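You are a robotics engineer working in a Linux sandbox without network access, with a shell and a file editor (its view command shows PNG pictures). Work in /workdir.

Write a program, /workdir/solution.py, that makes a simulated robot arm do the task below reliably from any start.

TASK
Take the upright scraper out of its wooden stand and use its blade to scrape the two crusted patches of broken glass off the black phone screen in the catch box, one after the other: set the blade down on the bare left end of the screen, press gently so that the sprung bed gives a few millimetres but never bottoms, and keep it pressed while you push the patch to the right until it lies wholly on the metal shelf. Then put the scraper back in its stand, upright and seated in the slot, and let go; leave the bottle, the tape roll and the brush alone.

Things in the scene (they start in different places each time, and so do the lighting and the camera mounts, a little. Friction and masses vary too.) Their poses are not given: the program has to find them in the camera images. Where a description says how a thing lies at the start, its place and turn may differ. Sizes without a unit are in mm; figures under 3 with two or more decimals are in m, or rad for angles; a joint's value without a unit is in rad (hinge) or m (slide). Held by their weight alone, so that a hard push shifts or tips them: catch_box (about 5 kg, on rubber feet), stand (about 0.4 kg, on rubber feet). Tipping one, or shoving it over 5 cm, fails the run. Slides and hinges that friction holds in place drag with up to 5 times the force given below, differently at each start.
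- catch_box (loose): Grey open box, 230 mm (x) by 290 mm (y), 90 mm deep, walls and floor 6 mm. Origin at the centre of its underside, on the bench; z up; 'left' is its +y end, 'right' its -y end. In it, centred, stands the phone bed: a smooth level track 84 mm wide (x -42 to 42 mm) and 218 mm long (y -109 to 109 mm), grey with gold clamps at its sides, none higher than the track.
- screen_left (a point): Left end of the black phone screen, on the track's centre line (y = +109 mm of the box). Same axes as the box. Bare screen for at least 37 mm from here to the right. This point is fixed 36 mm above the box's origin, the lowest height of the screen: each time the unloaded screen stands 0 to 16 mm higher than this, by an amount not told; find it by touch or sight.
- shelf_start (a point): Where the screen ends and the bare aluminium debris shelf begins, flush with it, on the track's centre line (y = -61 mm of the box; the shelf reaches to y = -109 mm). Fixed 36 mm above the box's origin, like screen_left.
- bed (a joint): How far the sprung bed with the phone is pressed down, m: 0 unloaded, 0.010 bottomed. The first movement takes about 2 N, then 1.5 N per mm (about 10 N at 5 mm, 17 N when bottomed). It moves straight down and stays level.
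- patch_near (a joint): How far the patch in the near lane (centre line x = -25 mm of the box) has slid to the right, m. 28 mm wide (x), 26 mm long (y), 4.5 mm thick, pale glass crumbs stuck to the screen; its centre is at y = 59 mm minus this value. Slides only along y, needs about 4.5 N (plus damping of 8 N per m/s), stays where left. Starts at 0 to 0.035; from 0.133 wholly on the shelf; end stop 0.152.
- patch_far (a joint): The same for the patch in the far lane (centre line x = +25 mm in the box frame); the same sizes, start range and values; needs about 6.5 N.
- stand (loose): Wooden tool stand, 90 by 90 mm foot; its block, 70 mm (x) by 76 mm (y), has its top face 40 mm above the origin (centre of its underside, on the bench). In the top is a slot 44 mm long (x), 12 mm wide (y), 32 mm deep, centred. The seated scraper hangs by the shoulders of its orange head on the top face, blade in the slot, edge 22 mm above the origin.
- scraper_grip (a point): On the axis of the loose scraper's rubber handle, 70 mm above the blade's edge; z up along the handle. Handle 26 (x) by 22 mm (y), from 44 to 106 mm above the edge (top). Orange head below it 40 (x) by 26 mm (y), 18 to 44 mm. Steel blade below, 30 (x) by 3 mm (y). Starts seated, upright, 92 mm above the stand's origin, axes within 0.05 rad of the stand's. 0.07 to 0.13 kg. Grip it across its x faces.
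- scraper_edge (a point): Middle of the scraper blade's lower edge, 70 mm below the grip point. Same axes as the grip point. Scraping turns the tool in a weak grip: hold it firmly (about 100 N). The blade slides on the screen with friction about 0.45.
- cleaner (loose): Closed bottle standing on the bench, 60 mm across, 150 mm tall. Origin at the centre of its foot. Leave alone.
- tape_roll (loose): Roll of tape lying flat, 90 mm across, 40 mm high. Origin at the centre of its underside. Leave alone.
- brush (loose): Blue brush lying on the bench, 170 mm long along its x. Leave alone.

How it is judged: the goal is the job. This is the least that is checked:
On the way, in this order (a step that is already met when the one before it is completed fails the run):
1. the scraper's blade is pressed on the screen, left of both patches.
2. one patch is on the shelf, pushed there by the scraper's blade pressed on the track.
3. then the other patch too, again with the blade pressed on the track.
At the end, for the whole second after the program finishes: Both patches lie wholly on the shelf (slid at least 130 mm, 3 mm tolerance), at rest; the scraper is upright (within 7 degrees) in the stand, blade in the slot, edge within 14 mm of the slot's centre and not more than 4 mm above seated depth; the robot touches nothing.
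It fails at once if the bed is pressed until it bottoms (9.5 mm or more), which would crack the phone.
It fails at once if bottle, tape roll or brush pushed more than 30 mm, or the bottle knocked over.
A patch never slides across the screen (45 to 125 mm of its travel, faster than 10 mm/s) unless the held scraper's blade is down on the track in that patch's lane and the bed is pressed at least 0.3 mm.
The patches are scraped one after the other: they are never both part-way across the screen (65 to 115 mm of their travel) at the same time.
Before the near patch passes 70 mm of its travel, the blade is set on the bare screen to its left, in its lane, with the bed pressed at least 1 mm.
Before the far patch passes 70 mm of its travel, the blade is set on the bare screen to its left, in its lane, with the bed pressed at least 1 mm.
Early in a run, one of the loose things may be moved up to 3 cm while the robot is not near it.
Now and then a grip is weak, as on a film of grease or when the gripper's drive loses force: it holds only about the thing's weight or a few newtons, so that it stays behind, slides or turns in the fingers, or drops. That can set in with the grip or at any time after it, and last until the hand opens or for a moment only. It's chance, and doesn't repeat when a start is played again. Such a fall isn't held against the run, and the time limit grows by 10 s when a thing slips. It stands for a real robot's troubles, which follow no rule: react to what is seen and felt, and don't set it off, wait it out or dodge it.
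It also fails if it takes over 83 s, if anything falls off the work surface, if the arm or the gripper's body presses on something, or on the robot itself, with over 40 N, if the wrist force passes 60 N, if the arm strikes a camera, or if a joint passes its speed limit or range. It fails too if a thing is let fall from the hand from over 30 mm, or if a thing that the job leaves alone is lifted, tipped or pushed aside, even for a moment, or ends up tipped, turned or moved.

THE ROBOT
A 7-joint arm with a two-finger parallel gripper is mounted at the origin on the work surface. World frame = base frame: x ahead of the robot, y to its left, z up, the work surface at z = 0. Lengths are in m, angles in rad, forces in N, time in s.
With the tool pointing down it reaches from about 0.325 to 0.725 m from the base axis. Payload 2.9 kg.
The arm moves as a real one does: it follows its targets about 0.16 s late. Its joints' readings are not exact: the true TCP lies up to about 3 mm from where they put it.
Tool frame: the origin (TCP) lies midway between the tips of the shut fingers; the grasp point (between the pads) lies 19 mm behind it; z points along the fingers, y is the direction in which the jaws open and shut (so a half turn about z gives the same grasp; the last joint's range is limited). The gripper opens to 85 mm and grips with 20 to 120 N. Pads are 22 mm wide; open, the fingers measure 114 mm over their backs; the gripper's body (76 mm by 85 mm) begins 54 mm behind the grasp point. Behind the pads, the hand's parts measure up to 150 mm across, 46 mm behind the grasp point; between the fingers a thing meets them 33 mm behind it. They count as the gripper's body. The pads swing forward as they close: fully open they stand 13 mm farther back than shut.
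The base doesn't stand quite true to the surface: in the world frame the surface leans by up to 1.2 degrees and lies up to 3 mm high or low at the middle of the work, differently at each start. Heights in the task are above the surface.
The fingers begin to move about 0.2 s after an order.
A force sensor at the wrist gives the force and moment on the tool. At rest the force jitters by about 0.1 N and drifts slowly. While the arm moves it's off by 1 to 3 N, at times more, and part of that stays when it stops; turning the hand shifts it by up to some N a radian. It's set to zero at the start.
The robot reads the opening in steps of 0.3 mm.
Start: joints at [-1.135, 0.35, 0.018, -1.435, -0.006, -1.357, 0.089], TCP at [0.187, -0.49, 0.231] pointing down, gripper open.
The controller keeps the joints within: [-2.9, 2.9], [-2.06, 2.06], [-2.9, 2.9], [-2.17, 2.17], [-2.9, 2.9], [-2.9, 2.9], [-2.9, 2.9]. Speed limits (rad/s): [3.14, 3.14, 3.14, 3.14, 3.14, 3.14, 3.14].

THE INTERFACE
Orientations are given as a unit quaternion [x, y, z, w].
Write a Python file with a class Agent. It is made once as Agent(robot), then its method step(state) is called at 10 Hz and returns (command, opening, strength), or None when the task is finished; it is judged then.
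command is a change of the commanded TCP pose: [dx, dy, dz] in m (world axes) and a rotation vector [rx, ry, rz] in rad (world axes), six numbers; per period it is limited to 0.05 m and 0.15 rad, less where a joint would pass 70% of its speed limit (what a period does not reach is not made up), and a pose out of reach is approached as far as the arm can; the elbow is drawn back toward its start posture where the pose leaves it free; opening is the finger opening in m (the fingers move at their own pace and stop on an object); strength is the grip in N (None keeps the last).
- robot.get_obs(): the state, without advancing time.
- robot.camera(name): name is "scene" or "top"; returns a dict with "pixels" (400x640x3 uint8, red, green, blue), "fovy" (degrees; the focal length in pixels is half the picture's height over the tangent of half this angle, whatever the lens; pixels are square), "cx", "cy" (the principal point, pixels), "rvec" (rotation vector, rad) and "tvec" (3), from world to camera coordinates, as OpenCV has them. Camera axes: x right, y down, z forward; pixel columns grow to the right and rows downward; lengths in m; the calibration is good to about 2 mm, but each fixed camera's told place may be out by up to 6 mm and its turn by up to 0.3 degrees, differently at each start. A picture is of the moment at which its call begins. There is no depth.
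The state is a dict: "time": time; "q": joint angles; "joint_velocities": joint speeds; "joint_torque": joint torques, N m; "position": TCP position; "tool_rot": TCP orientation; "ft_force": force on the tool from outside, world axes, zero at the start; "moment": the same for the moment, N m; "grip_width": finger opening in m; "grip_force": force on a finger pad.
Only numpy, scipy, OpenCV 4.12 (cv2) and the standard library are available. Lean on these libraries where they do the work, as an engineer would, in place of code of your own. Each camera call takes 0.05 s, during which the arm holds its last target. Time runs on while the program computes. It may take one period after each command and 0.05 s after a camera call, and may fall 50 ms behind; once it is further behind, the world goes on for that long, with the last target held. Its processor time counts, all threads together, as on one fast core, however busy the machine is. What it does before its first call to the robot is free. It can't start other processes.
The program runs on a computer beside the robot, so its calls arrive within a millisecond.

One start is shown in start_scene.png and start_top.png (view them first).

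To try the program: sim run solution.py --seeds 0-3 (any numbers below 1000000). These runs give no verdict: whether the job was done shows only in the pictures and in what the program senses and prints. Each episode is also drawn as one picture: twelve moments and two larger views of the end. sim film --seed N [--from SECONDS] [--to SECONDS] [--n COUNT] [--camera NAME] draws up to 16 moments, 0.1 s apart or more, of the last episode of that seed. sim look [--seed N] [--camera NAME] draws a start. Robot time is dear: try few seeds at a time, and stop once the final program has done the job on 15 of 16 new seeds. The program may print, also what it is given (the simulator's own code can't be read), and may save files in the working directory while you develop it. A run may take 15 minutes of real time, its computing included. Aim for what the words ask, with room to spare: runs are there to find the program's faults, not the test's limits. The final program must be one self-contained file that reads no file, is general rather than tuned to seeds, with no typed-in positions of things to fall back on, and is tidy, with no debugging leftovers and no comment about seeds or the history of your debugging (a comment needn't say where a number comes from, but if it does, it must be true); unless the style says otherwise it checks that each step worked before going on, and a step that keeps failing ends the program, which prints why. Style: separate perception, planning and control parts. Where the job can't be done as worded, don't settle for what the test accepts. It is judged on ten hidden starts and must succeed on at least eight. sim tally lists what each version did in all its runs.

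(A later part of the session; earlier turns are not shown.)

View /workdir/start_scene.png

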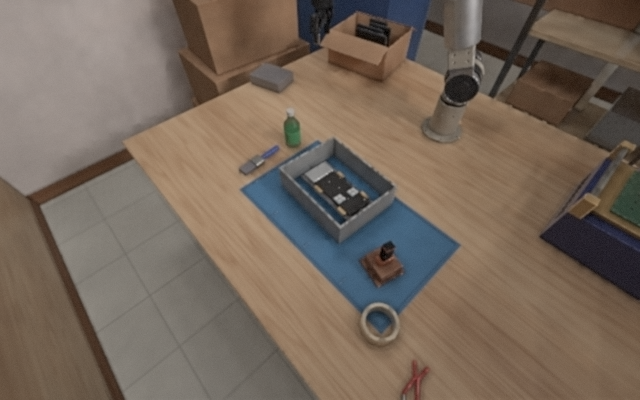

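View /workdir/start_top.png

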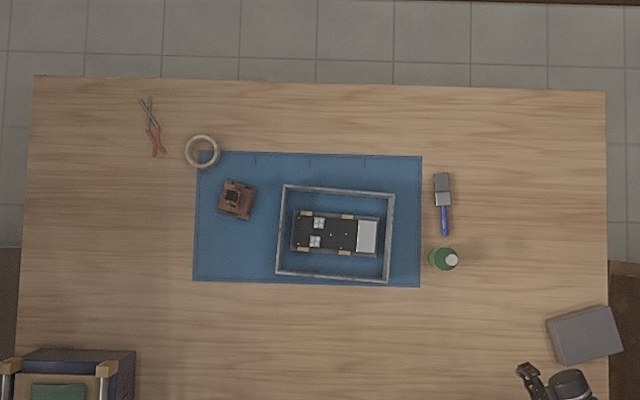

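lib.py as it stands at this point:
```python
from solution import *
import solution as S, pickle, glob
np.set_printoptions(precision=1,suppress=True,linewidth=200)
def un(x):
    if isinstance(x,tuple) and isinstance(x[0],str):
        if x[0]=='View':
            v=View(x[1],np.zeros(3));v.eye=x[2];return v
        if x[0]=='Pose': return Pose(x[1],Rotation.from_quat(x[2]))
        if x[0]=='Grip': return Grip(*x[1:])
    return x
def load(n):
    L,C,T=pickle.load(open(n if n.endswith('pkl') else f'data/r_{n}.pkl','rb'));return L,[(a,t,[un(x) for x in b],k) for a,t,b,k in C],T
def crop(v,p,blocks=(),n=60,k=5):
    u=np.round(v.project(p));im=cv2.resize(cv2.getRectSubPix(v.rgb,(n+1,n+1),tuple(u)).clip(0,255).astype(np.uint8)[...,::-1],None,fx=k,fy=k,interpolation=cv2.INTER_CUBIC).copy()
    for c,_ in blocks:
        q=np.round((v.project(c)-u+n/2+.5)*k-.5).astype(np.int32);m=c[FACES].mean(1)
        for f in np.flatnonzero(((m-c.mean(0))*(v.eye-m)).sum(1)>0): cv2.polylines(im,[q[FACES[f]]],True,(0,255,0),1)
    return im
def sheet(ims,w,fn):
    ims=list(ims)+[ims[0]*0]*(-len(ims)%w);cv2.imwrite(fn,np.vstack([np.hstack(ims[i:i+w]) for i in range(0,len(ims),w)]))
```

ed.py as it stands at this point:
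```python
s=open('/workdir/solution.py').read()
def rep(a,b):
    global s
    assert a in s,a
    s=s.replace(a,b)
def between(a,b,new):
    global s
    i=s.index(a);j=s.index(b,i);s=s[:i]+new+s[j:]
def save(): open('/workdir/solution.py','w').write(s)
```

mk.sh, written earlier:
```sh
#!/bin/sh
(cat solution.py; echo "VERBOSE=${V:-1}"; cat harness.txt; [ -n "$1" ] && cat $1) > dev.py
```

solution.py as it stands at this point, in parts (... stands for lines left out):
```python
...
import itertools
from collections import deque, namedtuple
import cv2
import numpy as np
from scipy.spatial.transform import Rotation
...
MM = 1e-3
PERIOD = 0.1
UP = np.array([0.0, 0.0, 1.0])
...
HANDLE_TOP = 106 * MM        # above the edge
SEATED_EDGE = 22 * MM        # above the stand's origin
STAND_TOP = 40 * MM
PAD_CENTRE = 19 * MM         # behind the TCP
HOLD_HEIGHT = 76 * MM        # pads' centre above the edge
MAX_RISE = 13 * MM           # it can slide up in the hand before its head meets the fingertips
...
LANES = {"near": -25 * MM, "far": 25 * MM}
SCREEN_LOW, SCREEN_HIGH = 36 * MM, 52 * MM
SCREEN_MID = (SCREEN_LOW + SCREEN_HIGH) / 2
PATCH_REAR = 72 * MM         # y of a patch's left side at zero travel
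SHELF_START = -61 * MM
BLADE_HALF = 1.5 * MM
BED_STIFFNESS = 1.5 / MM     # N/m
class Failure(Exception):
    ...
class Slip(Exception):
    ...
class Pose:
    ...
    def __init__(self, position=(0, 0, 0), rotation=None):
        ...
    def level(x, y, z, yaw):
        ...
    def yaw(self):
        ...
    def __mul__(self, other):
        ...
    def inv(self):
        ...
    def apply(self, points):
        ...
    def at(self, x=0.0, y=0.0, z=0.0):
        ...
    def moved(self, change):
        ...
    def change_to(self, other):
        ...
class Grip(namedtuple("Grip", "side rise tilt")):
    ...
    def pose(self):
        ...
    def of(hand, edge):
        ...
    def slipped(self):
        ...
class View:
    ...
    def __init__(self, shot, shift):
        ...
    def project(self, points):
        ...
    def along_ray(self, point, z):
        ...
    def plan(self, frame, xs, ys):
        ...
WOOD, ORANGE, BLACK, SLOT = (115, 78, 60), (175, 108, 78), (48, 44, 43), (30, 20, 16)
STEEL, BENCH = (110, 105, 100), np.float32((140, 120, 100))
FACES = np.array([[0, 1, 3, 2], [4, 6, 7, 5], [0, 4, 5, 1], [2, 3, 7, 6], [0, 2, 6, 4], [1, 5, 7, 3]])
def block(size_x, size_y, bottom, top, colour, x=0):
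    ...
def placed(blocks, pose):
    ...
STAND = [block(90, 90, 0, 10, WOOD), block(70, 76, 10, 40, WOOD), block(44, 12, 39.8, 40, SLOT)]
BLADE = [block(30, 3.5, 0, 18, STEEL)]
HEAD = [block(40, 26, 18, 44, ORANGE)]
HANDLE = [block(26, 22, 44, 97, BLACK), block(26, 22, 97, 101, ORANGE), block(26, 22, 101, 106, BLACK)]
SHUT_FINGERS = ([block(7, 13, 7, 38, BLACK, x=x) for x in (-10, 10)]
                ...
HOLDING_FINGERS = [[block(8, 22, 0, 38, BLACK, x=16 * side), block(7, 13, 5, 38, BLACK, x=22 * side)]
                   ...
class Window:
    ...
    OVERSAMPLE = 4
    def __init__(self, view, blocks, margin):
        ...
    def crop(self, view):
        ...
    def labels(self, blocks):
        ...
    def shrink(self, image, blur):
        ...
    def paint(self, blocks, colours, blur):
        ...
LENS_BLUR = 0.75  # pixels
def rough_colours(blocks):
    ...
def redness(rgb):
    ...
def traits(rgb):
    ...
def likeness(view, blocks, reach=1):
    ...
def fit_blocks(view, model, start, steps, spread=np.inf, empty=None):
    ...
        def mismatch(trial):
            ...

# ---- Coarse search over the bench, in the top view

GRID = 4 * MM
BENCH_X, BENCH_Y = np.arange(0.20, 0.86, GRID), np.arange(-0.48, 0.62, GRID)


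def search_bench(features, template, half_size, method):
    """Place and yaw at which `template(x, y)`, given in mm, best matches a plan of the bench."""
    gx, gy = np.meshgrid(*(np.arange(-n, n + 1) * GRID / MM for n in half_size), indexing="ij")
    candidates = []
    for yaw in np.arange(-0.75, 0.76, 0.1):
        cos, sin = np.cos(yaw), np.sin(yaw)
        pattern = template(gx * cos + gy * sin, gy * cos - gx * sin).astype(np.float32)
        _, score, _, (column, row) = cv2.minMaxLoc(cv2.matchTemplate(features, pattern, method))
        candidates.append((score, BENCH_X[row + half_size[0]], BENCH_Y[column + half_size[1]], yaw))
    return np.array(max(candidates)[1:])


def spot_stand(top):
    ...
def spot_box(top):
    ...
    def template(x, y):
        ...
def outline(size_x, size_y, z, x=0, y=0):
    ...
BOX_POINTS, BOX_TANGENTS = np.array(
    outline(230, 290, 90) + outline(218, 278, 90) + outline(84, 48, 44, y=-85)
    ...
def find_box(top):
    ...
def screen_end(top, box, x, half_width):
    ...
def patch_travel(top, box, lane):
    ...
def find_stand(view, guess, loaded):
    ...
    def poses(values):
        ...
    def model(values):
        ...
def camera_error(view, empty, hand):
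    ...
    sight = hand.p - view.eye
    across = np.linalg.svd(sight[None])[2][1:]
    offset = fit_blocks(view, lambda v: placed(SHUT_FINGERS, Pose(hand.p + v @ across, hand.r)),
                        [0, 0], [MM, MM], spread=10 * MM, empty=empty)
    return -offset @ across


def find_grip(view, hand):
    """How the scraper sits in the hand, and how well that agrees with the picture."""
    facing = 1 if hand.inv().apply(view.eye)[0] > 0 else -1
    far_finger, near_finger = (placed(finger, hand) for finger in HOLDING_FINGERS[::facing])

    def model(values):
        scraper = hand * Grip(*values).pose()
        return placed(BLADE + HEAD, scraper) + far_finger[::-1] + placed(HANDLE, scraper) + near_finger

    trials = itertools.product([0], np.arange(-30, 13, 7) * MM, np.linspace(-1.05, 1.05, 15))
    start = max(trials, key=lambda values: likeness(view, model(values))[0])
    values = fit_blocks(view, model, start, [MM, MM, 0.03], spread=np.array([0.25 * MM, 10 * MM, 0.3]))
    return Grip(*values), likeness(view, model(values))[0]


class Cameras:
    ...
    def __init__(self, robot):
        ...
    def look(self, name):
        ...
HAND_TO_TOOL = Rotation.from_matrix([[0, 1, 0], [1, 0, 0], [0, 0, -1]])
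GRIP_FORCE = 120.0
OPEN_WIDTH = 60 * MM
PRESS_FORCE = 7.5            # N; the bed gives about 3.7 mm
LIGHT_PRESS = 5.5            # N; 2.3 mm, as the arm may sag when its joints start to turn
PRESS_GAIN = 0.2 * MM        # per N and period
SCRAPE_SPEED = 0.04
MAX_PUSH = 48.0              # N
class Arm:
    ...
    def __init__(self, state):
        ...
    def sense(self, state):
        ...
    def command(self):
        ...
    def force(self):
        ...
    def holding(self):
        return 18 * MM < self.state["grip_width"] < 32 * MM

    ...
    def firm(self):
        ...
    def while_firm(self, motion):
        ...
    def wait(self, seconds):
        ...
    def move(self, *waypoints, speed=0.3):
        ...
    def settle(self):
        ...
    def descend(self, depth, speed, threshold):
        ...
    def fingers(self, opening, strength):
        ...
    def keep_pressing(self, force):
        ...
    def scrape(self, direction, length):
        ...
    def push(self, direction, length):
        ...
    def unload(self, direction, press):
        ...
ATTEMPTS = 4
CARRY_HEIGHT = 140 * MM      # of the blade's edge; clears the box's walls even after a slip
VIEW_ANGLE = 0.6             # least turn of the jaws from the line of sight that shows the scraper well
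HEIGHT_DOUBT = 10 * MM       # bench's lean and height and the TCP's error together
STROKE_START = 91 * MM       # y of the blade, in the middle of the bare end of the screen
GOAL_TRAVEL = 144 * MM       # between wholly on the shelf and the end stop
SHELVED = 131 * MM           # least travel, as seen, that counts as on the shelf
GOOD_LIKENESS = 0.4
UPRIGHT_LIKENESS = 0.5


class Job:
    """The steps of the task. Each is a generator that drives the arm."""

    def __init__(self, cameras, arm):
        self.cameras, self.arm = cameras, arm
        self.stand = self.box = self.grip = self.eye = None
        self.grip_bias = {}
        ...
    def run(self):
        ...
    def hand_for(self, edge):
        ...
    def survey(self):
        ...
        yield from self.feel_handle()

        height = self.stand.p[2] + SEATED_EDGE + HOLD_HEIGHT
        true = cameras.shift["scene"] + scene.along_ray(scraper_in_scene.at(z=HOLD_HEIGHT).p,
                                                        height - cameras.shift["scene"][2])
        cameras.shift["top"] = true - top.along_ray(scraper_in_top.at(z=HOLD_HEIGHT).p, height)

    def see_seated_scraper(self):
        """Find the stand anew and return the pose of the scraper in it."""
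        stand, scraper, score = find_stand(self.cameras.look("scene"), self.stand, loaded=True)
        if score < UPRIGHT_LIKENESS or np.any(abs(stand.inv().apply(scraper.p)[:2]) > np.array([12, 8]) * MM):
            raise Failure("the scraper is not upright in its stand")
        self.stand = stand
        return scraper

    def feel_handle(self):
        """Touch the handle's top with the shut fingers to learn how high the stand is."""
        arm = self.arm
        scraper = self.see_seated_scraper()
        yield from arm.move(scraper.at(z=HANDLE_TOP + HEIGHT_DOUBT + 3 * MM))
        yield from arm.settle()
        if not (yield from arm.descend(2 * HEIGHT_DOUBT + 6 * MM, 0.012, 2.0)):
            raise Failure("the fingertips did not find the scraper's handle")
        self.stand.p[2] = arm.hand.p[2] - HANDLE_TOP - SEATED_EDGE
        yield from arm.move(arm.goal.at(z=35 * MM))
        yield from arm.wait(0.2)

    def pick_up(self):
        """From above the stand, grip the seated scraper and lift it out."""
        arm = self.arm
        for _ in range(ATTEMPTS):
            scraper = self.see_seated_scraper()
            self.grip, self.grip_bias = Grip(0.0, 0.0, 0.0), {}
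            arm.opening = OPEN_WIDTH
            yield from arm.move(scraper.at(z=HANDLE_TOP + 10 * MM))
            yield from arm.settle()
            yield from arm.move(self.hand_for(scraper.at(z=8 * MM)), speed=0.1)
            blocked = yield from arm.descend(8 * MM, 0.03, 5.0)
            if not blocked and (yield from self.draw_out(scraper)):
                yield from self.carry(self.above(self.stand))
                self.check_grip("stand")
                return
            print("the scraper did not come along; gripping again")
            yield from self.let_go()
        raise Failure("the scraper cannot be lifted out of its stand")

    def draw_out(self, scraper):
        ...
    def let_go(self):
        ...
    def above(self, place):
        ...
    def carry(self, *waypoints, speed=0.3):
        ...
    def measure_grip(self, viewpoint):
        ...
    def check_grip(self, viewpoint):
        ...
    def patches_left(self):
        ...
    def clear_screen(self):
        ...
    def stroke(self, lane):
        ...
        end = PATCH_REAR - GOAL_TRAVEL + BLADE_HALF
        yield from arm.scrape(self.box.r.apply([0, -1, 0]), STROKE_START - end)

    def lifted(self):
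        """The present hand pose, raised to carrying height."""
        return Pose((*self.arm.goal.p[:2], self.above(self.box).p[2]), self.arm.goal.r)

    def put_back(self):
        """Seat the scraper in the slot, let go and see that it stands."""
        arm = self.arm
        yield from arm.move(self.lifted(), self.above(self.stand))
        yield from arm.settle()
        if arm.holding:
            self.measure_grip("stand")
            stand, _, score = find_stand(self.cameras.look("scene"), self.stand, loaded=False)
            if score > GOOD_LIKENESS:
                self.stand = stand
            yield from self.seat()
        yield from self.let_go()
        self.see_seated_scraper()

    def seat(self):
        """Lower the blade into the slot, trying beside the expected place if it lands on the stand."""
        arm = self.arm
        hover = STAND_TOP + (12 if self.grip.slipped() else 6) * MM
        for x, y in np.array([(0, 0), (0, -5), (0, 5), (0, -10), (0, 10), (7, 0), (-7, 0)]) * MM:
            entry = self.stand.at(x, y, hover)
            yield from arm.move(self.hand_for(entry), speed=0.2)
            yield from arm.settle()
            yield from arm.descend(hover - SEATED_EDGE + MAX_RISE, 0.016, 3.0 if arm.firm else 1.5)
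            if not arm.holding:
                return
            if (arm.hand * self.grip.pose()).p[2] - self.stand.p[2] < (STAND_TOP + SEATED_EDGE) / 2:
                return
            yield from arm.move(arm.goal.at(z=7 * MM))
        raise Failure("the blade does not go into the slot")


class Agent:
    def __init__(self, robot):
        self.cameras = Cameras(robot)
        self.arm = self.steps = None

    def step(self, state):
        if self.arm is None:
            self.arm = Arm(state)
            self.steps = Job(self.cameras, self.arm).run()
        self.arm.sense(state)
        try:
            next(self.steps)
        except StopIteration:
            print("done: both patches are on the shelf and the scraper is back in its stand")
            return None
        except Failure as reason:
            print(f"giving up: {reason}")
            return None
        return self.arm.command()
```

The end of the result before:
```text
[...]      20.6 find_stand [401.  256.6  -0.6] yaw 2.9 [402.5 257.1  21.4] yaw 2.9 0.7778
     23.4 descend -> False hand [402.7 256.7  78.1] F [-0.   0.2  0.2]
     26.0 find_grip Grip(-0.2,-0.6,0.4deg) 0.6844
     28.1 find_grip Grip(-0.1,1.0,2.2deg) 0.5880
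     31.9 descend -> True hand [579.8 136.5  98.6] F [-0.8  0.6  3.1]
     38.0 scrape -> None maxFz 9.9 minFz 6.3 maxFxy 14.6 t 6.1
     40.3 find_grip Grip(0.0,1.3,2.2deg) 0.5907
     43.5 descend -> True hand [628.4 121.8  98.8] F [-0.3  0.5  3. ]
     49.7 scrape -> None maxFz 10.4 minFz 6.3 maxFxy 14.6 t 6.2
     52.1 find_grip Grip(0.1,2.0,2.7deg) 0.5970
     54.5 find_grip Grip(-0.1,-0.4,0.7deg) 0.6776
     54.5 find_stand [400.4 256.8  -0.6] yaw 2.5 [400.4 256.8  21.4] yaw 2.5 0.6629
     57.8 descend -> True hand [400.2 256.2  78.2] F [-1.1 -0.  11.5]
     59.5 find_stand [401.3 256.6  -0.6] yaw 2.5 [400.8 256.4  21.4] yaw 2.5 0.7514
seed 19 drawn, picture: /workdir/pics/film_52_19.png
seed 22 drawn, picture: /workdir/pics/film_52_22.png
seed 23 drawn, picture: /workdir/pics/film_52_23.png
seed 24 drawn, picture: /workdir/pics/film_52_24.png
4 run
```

```bash
cd /workdir; python3 - <<'E'
from lib import *
I=[]
L,C,T=load('778_806');print('\n'.join(T))
for c in [c for c in C if c[0]=='find_stand'][-3:]:
    s,k,_=find_stand(*c[2],**c[3]);v=c[2][0];I+=[crop(v,s.apply([0,0,.05]),(),70,6),crop(v,s.apply([0,0,.05]),placed(STAND,s)+(placed(HEAD+HANDLE,k) if c[3]['loaded'] else []),70,6)]
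L,C,T=load('768_110')
for v in C[-1][2]: I.append(crop(v,np.array([.5,.17,.03]),(),141,3))
sheet(I,4,'pics/a.png')
E
```

View /workdir/pics/a.png

View /workdir/pics/film_52_22.png

```text
  0.0 find_stand [529.9 417.    0. ] yaw 23.0 [531.5 422.9  22. ] yaw 23.0 0.5477
  0.0 find_box [ 484.9 -173.9    0. ] yaw 8.7
  0.0 find_stand [522.1 419.2   0. ] yaw 27.0 [523.4 423.4  22. ] yaw 27.0 0.7409
  5.1 camera_error [ 4.3 -1.7 -3.8]
  5.1 find_stand [528. 416.   0.] yaw 27.7 [530.4 421.4  22. ] yaw 27.7 0.7249
  9.8 descend -> True hand [531.3 422.  123.6] F [-0.2  0.   3.6]
 10.5 find_stand [527.  418.2  -4.4] yaw 27.0 [526.7 421.3  17.6] yaw 27.0 0.7219
 13.1 descend -> False hand [527.1 421.5  74.7] F [0.  0.  0.2]
 15.3 find_grip Grip(0.2,-2.8,3.6deg) 0.6905
 18.1 find_grip Grip(0.2,-4.6,3.1deg) 0.7177
 18.1 find_box [ 499.4 -168.6    0. ] yaw 8.7
 18.1 patch_travel 0.0295
 18.1 patch_travel 0.0347
 22.0 descend -> True hand [461.2 -82.4  93.4] F [-0.1  0.6  3.1]
 28.0 scrape -> None maxFz 8.9 minFz 5.3 maxFxy 15.0 t 6.0
 30.5 find_grip Grip(0.2,-4.2,2.1deg) 0.6938
 30.5 find_box [ 499.4 -168.6    0. ] yaw 8.7
 30.5 patch_travel 0.1330
 30.5 patch_travel 0.0345
 33.3 descend -> True hand [510.3 -74.5  92.1] F [-0.1 -0.1  3.5]
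 39.6 scrape -> None maxFz 9.2 minFz 6.2 maxFxy 14.7 t 6.3
 42.1 find_grip Grip(0.2,-4.3,2.0deg) 0.6970
 42.1 find_box [ 499.4 -168.6    0. ] yaw 8.7
 42.1 patch_travel 0.1330
 42.1 patch_travel 0.1322
 45.1 find_grip Grip(0.3,-4.8,4.1deg) 0.7332
 45.1 find_stand [529.8 424.5  -4.4] yaw 22.8 [529.8 424.5  17.6] yaw 22.8 0.4879
 48.3 descend -> True hand [529.9 424.1  74.5] F [-0.9 -0.6  3.7]
 50.1 find_stand [526.2 415.6  -4.4] yaw 29.0 [532.6 426.2  17.6] yaw 29.0 0.7287
```

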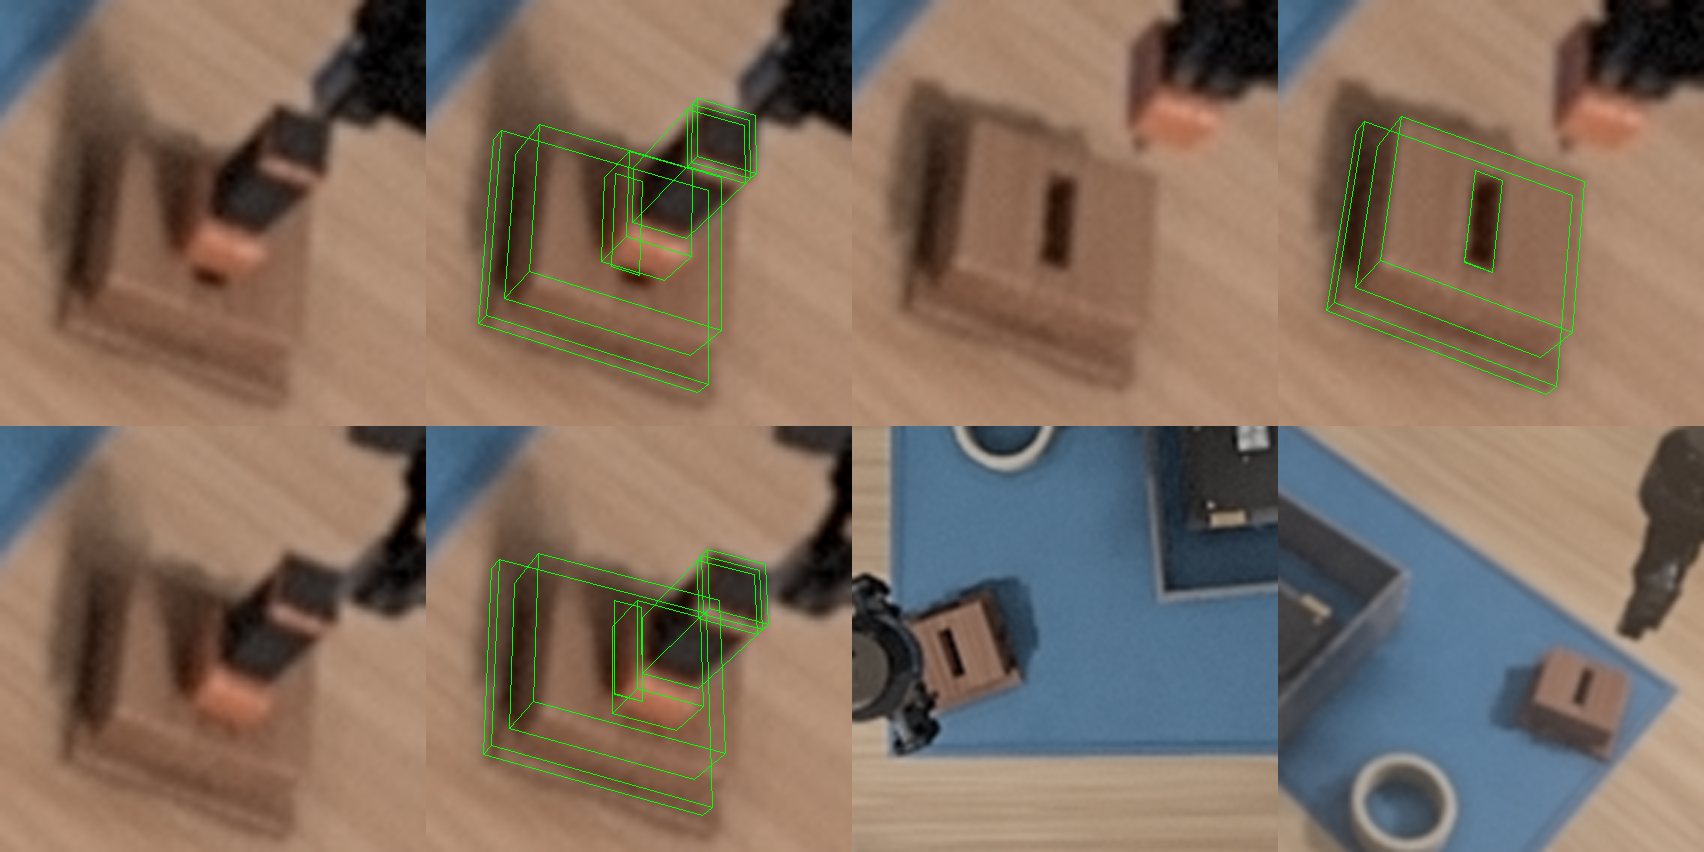

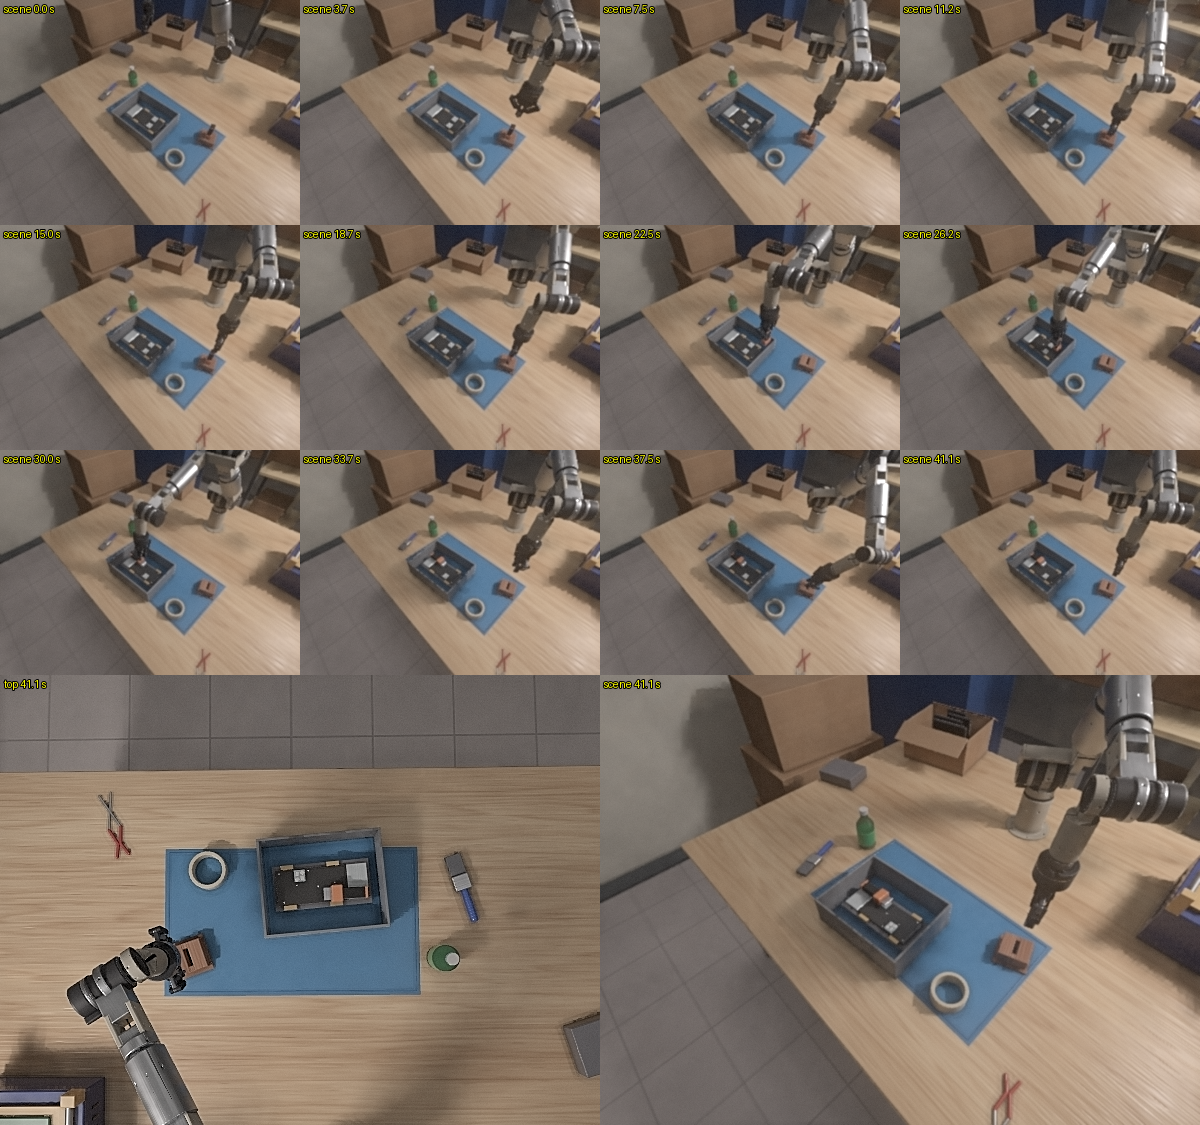

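```bash
cd /workdir; cat > inj2.txt <<'E'
_I=dict(on=None,n=0)
_D={'158_920':16,'918_29':19,'768_110':22,'171_632':26,'753_109':31,'744_102':36,'758_834':42,'44_716':50}
def inject(s,st,r):
    _I['n']+= st['grip_force']>100
    if _I['on'] is None and _I['n']>=_D[s.name]:
        _I['on']=st['time'];_say('scrape: INJECT')
    if _I['on'] is not None:
        if st['time']>_I['on']+.8 and not _I.get('x'):
            _I['x']=1
            def away():
                yield from s.arm.move(Pose.level(.35,.5,.3,0),speed=.5);yield from s.arm.wait(.3)
            s.steps=away()
        return r[0],.0262,20
    return r
E
V=0 ./mk.sh inj2.txt; sim run dev.py --seeds 18-25 | grep "seed\|INJ\|WEAK" | grep -v drawn; mkdir -p drops; for n in 158_920 918_29 768_110 171_632 753_109 744_102 758_834 44_716; do cp data/r_$n.pkl drops/; done; python3 - <<'E'
from lib import *
I=[]
for n in '158_920 918_29 768_110 171_632 753_109 744_102 758_834 44_716'.split():
    L,C,T=load(n)
    for v in C[-1][2]: I.append(crop(v,np.array([.5,.18,.03]),(),220,2))
sheet(I,4,'pics/a.png')
E
```

View /workdir/pics/a.png

```text
seed 18: ran (21.73 s, 0.93 s of it while the program computed)
     17.5 scrape: INJECT
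     17.8 scrape: WEAK 4 z 125 tag settle
seed 19: ran (18.72 s, 0.72 s of it while the program computed)
     14.7 scrape: INJECT
     15.0 scrape: WEAK 0 z 200 tag 
seed 20: ran (21.43 s, 0.93 s of it while the program computed)
     17.2 scrape: INJECT
     17.5 scrape: WEAK 0 z 194 tag 
seed 21: ran (20.78 s, 0.88 s of it while the program computed)
     16.5 scrape: INJECT
     16.8 scrape: WEAK 0 z 198 tag settle
seed 22: ran (18.11 s, 0.71 s of it while the program computed)
     14.2 scrape: INJECT
     14.9 scrape: WEAK 5 z 196 tag 
seed 23: ran (17.12 s, 0.38 s of it while the program computed)
     13.1 scrape: INJECT
     13.4 scrape: WEAK 0 z 195 tag settle
seed 24: ran (21.24 s, 0.44 s of it while the program computed)
     11.7 scrape: WEAK 36 z 99 tag 
     17.1 scrape: INJECT
     17.4 scrape: WEAK 9 z 91 tag 
seed 25: ran (20.12 s, 0.52 s of it while the program computed)
     16.0 scrape: INJECT
     16.3 scrape: WEAK 0 z 199 tag
```

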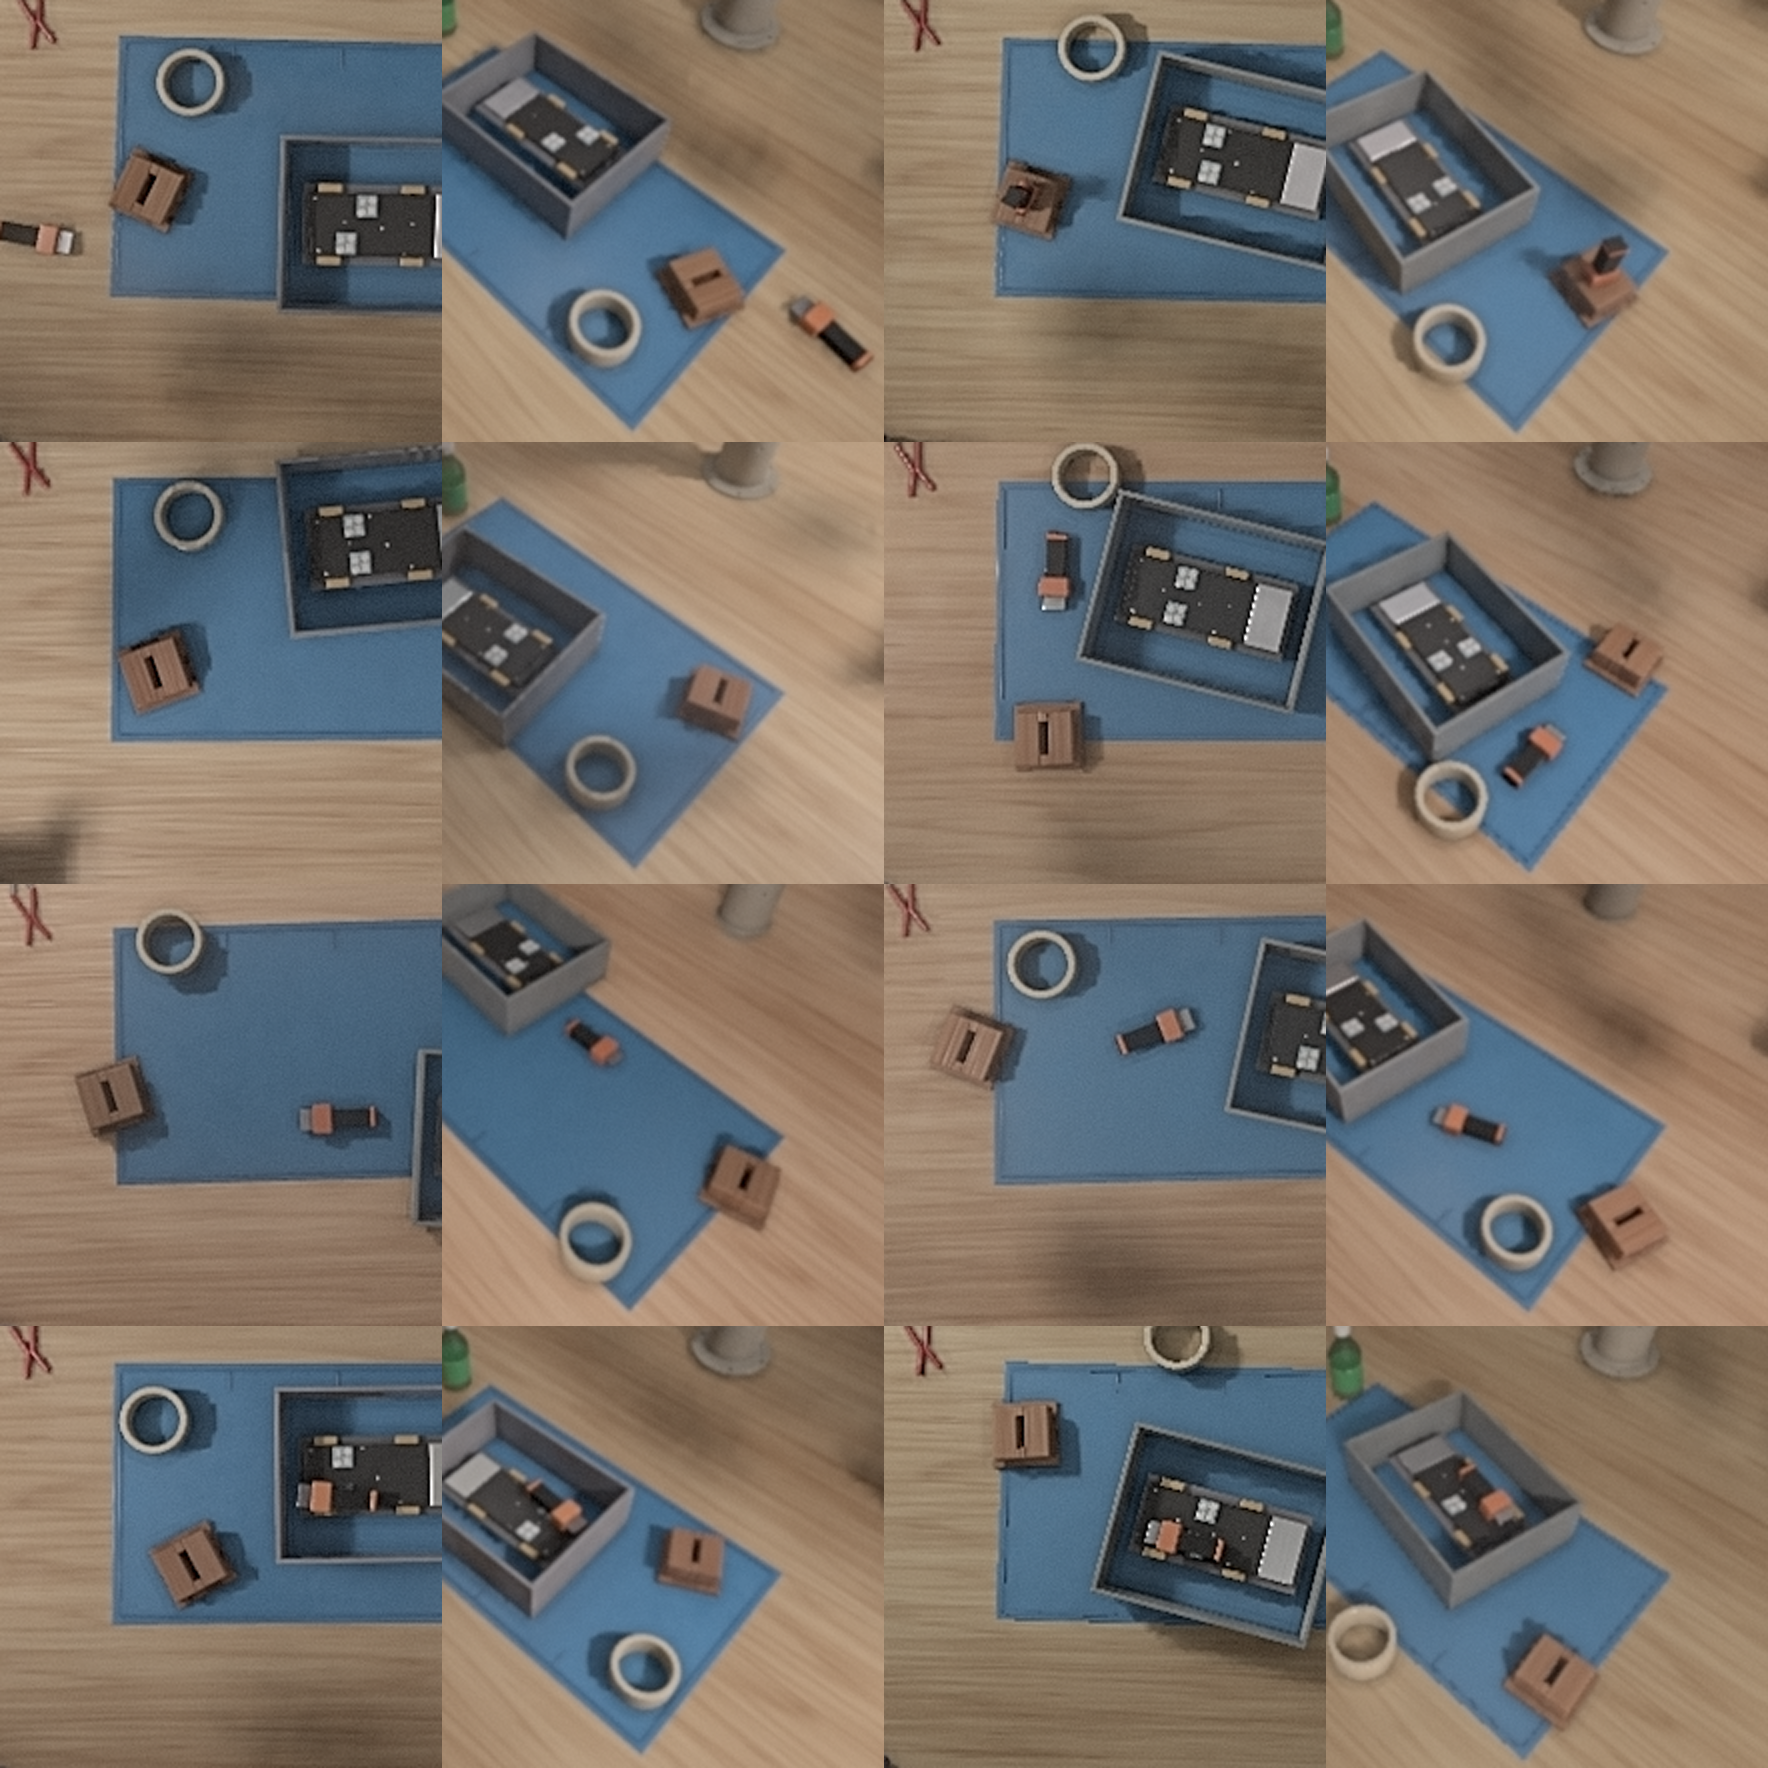

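```bash
cd /workdir; python3 - <<'E'
from ed import *
rep("def search_bench(features, template, half_size, method):","def search_bench(features, template, half_size, method, max_yaw=0.8):")
rep("np.arange(-0.75, 0.76, 0.1)","np.arange(-max_yaw, max_yaw + 0.05, 0.1)")
between("def find_grip","    facing = 1",'''def find_fallen(top, box, bench_height):
    """Pose of the scraper lying on its broad side, on the bench or the bed, and the fit's quality."""
    def template(x, y):
        head, band = (abs(x) < 20) & (abs(y) < 13), (abs(x) < 14) & (abs(y - 68) < 3)
        handle = (abs(x) < 13) & (y > 13) & (y < 64)
        return np.dstack([head | band, head | band, 0.5 * handle])

    sweep_height = 40 * MM
    features = traits(top.plan(Pose(sweep_height * UP), BENCH_X, BENCH_Y)) * np.float32([1, 1, 0.5])
    x, y, yaw = search_bench(features, template, (20, 20), cv2.TM_CCOEFF, max_yaw=np.pi)
    head = np.array([x, y, sweep_height])
    on_bed = np.all(abs(box.inv().apply(head)[:2]) < np.array([115, 145]) * MM)
    head = top.along_ray(head, (SCREEN_MID if on_bed else bench_height) + 13 * MM)

    def pose(values):
        lying = Rotation.from_euler("xz", [-np.pi / 2, values[2]])
        return Pose((values[0], values[1], head[2]), lying).at(z=-31 * MM)

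    def model(values):
        return placed(BLADE + HANDLE + HEAD, pose(values))

    values = fit_blocks(top, model, [head[0], head[1], yaw], [MM, MM, 0.03])
    return pose(values), likeness(top, model(values))[0]


def find_grip(view, hand, guess=None):
    """How the scraper sits in the hand, and how well that agrees with the picture.

    With a `guess`, its tilt is trusted. Without, the scraper is taken to have turned about the pads.
    """
''')
between("    trials = itertools.product([0]","    return Grip(*values)",'''    spread = [5 * MM, 5 * MM, 0.01]
    if guess is None:
        trials = itertools.product([0], np.arange(-30, 13, 7) * MM, np.linspace(-1.05, 1.05, 15))
        guess = max(trials, key=lambda values: likeness(view, model(values))[0])
        spread = [0.25 * MM, 10 * MM, 0.3]
    values = fit_blocks(view, model, guess, [MM, MM, 0.03], np.array(spread))
''')
rep('''return 18 * MM < self.state["grip_width"] < 32 * MM''','''return 18 * MM < self.state["grip_width"] < 32 * MM and self.state["grip_force"] > 1''')
between("    def see_seated_scraper","    def feel_handle",'''    def seated_scraper(self):
        """Find the stand anew and return the pose of the scraper upright in it, or None."""
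        stand, scraper, score = find_stand(self.cameras.look("scene"), self.stand, loaded=True)
        if score < UPRIGHT_LIKENESS:
            return None
        self.stand = stand
        return scraper

    def require_seated_scraper(self):
        scraper = self.seated_scraper()
        if scraper is None:
            raise Failure("the scraper is not upright in its stand")
        return scraper

''')
rep("scraper = self.see_seated_scraper()","scraper = self.require_seated_scraper()")
between("    def put_back","    def seat(",'''    def put_back(self):
        """Seat the scraper in the slot, let go and see that it stands; fetch it if it has fallen."""
        arm = self.arm
        yield from arm.move(self.lifted(), self.above(self.stand))
        yield from arm.settle()
        if arm.holding:
            self.measure_grip("stand")
        for _ in range(ATTEMPTS):
            if arm.holding:
                self.find_slot()
                yield from self.seat()
                yield from self.let_go()
            slot = self.stand
            scraper = self.seated_scraper()
            if scraper is not None and np.linalg.norm((scraper.p - slot.p)[:2]) < 20 * MM:
                return
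            print("the scraper has fallen; fetching it")
            self.stand = slot
            yield from self.fetch()
        raise Failure("the scraper cannot be brought back into its stand")

    def find_slot(self):
        stand, _, score = find_stand(self.cameras.look("scene"), self.stand, loaded=False)
        if score > GOOD_LIKENESS:
            self.stand = stand

    def fetch(self):
        """Grip the lying scraper with the hand aslant and hold it upright over the stand."""
        arm = self.arm
        arm.opening, arm.strength = FETCH_WIDTH, 40.0
        for lookout in (self.stand, self.box.at(y=-0.15)):
            yield from arm.move(self.above(lookout), speed=0.45)
            yield from arm.wait(0.2)
            scraper, score = find_fallen(self.cameras.look("top"), self.box, self.stand.p[2])
            if score > UPRIGHT_LIKENESS:
                break
        else:
            raise Failure("the fallen scraper is not to be seen lying flat")

        grasp = scraper * Pose((0, 0, 66 * MM), Rotation.from_rotvec([FETCH_SLANT, 0, 0]))
        over, near = (Pose(grasp.p + height * UP, grasp.r) for height in (0.13, 8 * MM))
        yield from arm.move(*wrist_safe_way(arm.goal, over), near)
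        yield from arm.settle()
        if np.linalg.norm(arm.hand.change_to(near) * [1, 1, 1, 0.1, 0.1, 0.1]) > 8 * MM:
            raise Failure("the fallen scraper is out of the hand's reach")
        yield from arm.descend(30 * MM, 0.016, 2.0)
        yield from arm.move(Pose(arm.goal.p + 4 * MM * UP, grasp.r))
        yield from arm.fingers(0.0, GRIP_FORCE)
        if arm.holding:
            scraper.p[2] = arm.hand.p[2] + 6 * MM
            self.grip = Grip.of(arm.hand, scraper)
            yield from arm.move(over, *wrist_safe_way(over, self.hand_for(self.stand.at(z=CARRY_HEIGHT))))
            yield from arm.settle()
        if arm.holding:
            seen, score = find_grip(self.cameras.look("scene"), arm.hand, self.grip)
            if score > GOOD_LIKENESS:
                self.grip = seen
        else:
            yield from arm.fingers(FETCH_WIDTH, 40.0)
            yield from arm.move(self.lifted(), *wrist_safe_way(arm.goal, self.above(self.stand)))

''')
rep('''class Job:''','''def wrist_safe_way(start, end):
    """Waypoints to `end` that do not turn the last joint through the gap in its range."""
    def neutral_yaw(point):
        return np.arctan2(point[1], point[0]) - np.pi / 2

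    twists = [(pose.yaw - neutral_yaw(pose.p) + np.pi) % (2 * np.pi) - np.pi for pose in (start, end)]
    if abs(twists[1] - twists[0]) < 2.5:
        return [end]
    middle = np.r_[(start.p[:2] + end.p[:2]) / 2, max(start.p[2], end.p[2])]
    return [Pose.level(*middle, neutral_yaw(middle) + np.mean(twists)), end]


class Job:''')
rep("GOOD_LIKENESS = 0.4","FETCH_SLANT = np.radians(60) # between the hand and a scraper that it picks off a flat surface\nFETCH_WIDTH = 48 * MM\nGOOD_LIKENESS = 0.4")
rep("UPRIGHT_LIKENESS = 0.5","CLEAR_LIKENESS = 0.48");rep("UPRIGHT_LIKENESS","CLEAR_LIKENESS")
rep('''            print("the scraper did not come along; gripping again")
            yield from self.let_go()
''','''            print("the scraper did not come along; gripping again")
            yield from self.let_go()
''')
save()
E
cat > t9.py <<'E'
from lib import *
import time
I=[]
for n in '158_920 918_29 768_110 171_632 753_109 744_102 758_834 44_716'.split():
    L,C,T=load('drops/r_%s.pkl'%n);top,sc=C[-1][2];B=find_box(top);t=time.process_time();p,s=find_fallen(top,B,0)
    g=[c for c in C if c[0]=='find_stand'][3][2][1]
    print(n,p.p*1e3,round(p.yaw,2),round(s,2),round(time.process_time()-t,2),'seated score',round(find_stand(sc,g,True)[2],2))
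    for v in(top,sc): I.append(crop(v,p.at(z=.05).p,placed(BLADE+HEAD+HANDLE,p),70,5))
sheet(I,4,'pics/a.png')
E
python3 t9.py
```

View /workdir/pics/a.png

```text
158_920 [773.4 413.3  13. ] 0.21 0.55 0.98 seated score 0.19
918_29 [779.1 409.2  13. ] 0.2 0.53 1.19 seated score 0.69
768_110 [776.1 407.1  13. ] 0.27 0.58 1.23 seated score 0.17
171_632 [573.4 253.3  13. ] -1.62 0.73 0.98 seated score 0.17
753_109 [475.5  74.6  13. ] -3.12 0.75 0.93 seated score 0.18
744_102 [614.3  63.8  13. ] 0.37 0.78 0.97 seated score 0.26
758_834 [568.5  75.3  57. ] 3.05 0.63 0.93 seated score 0.21
44_716 [516.5 120.8  57. ] 3.14 0.63 0.87 seated score 0.21
```

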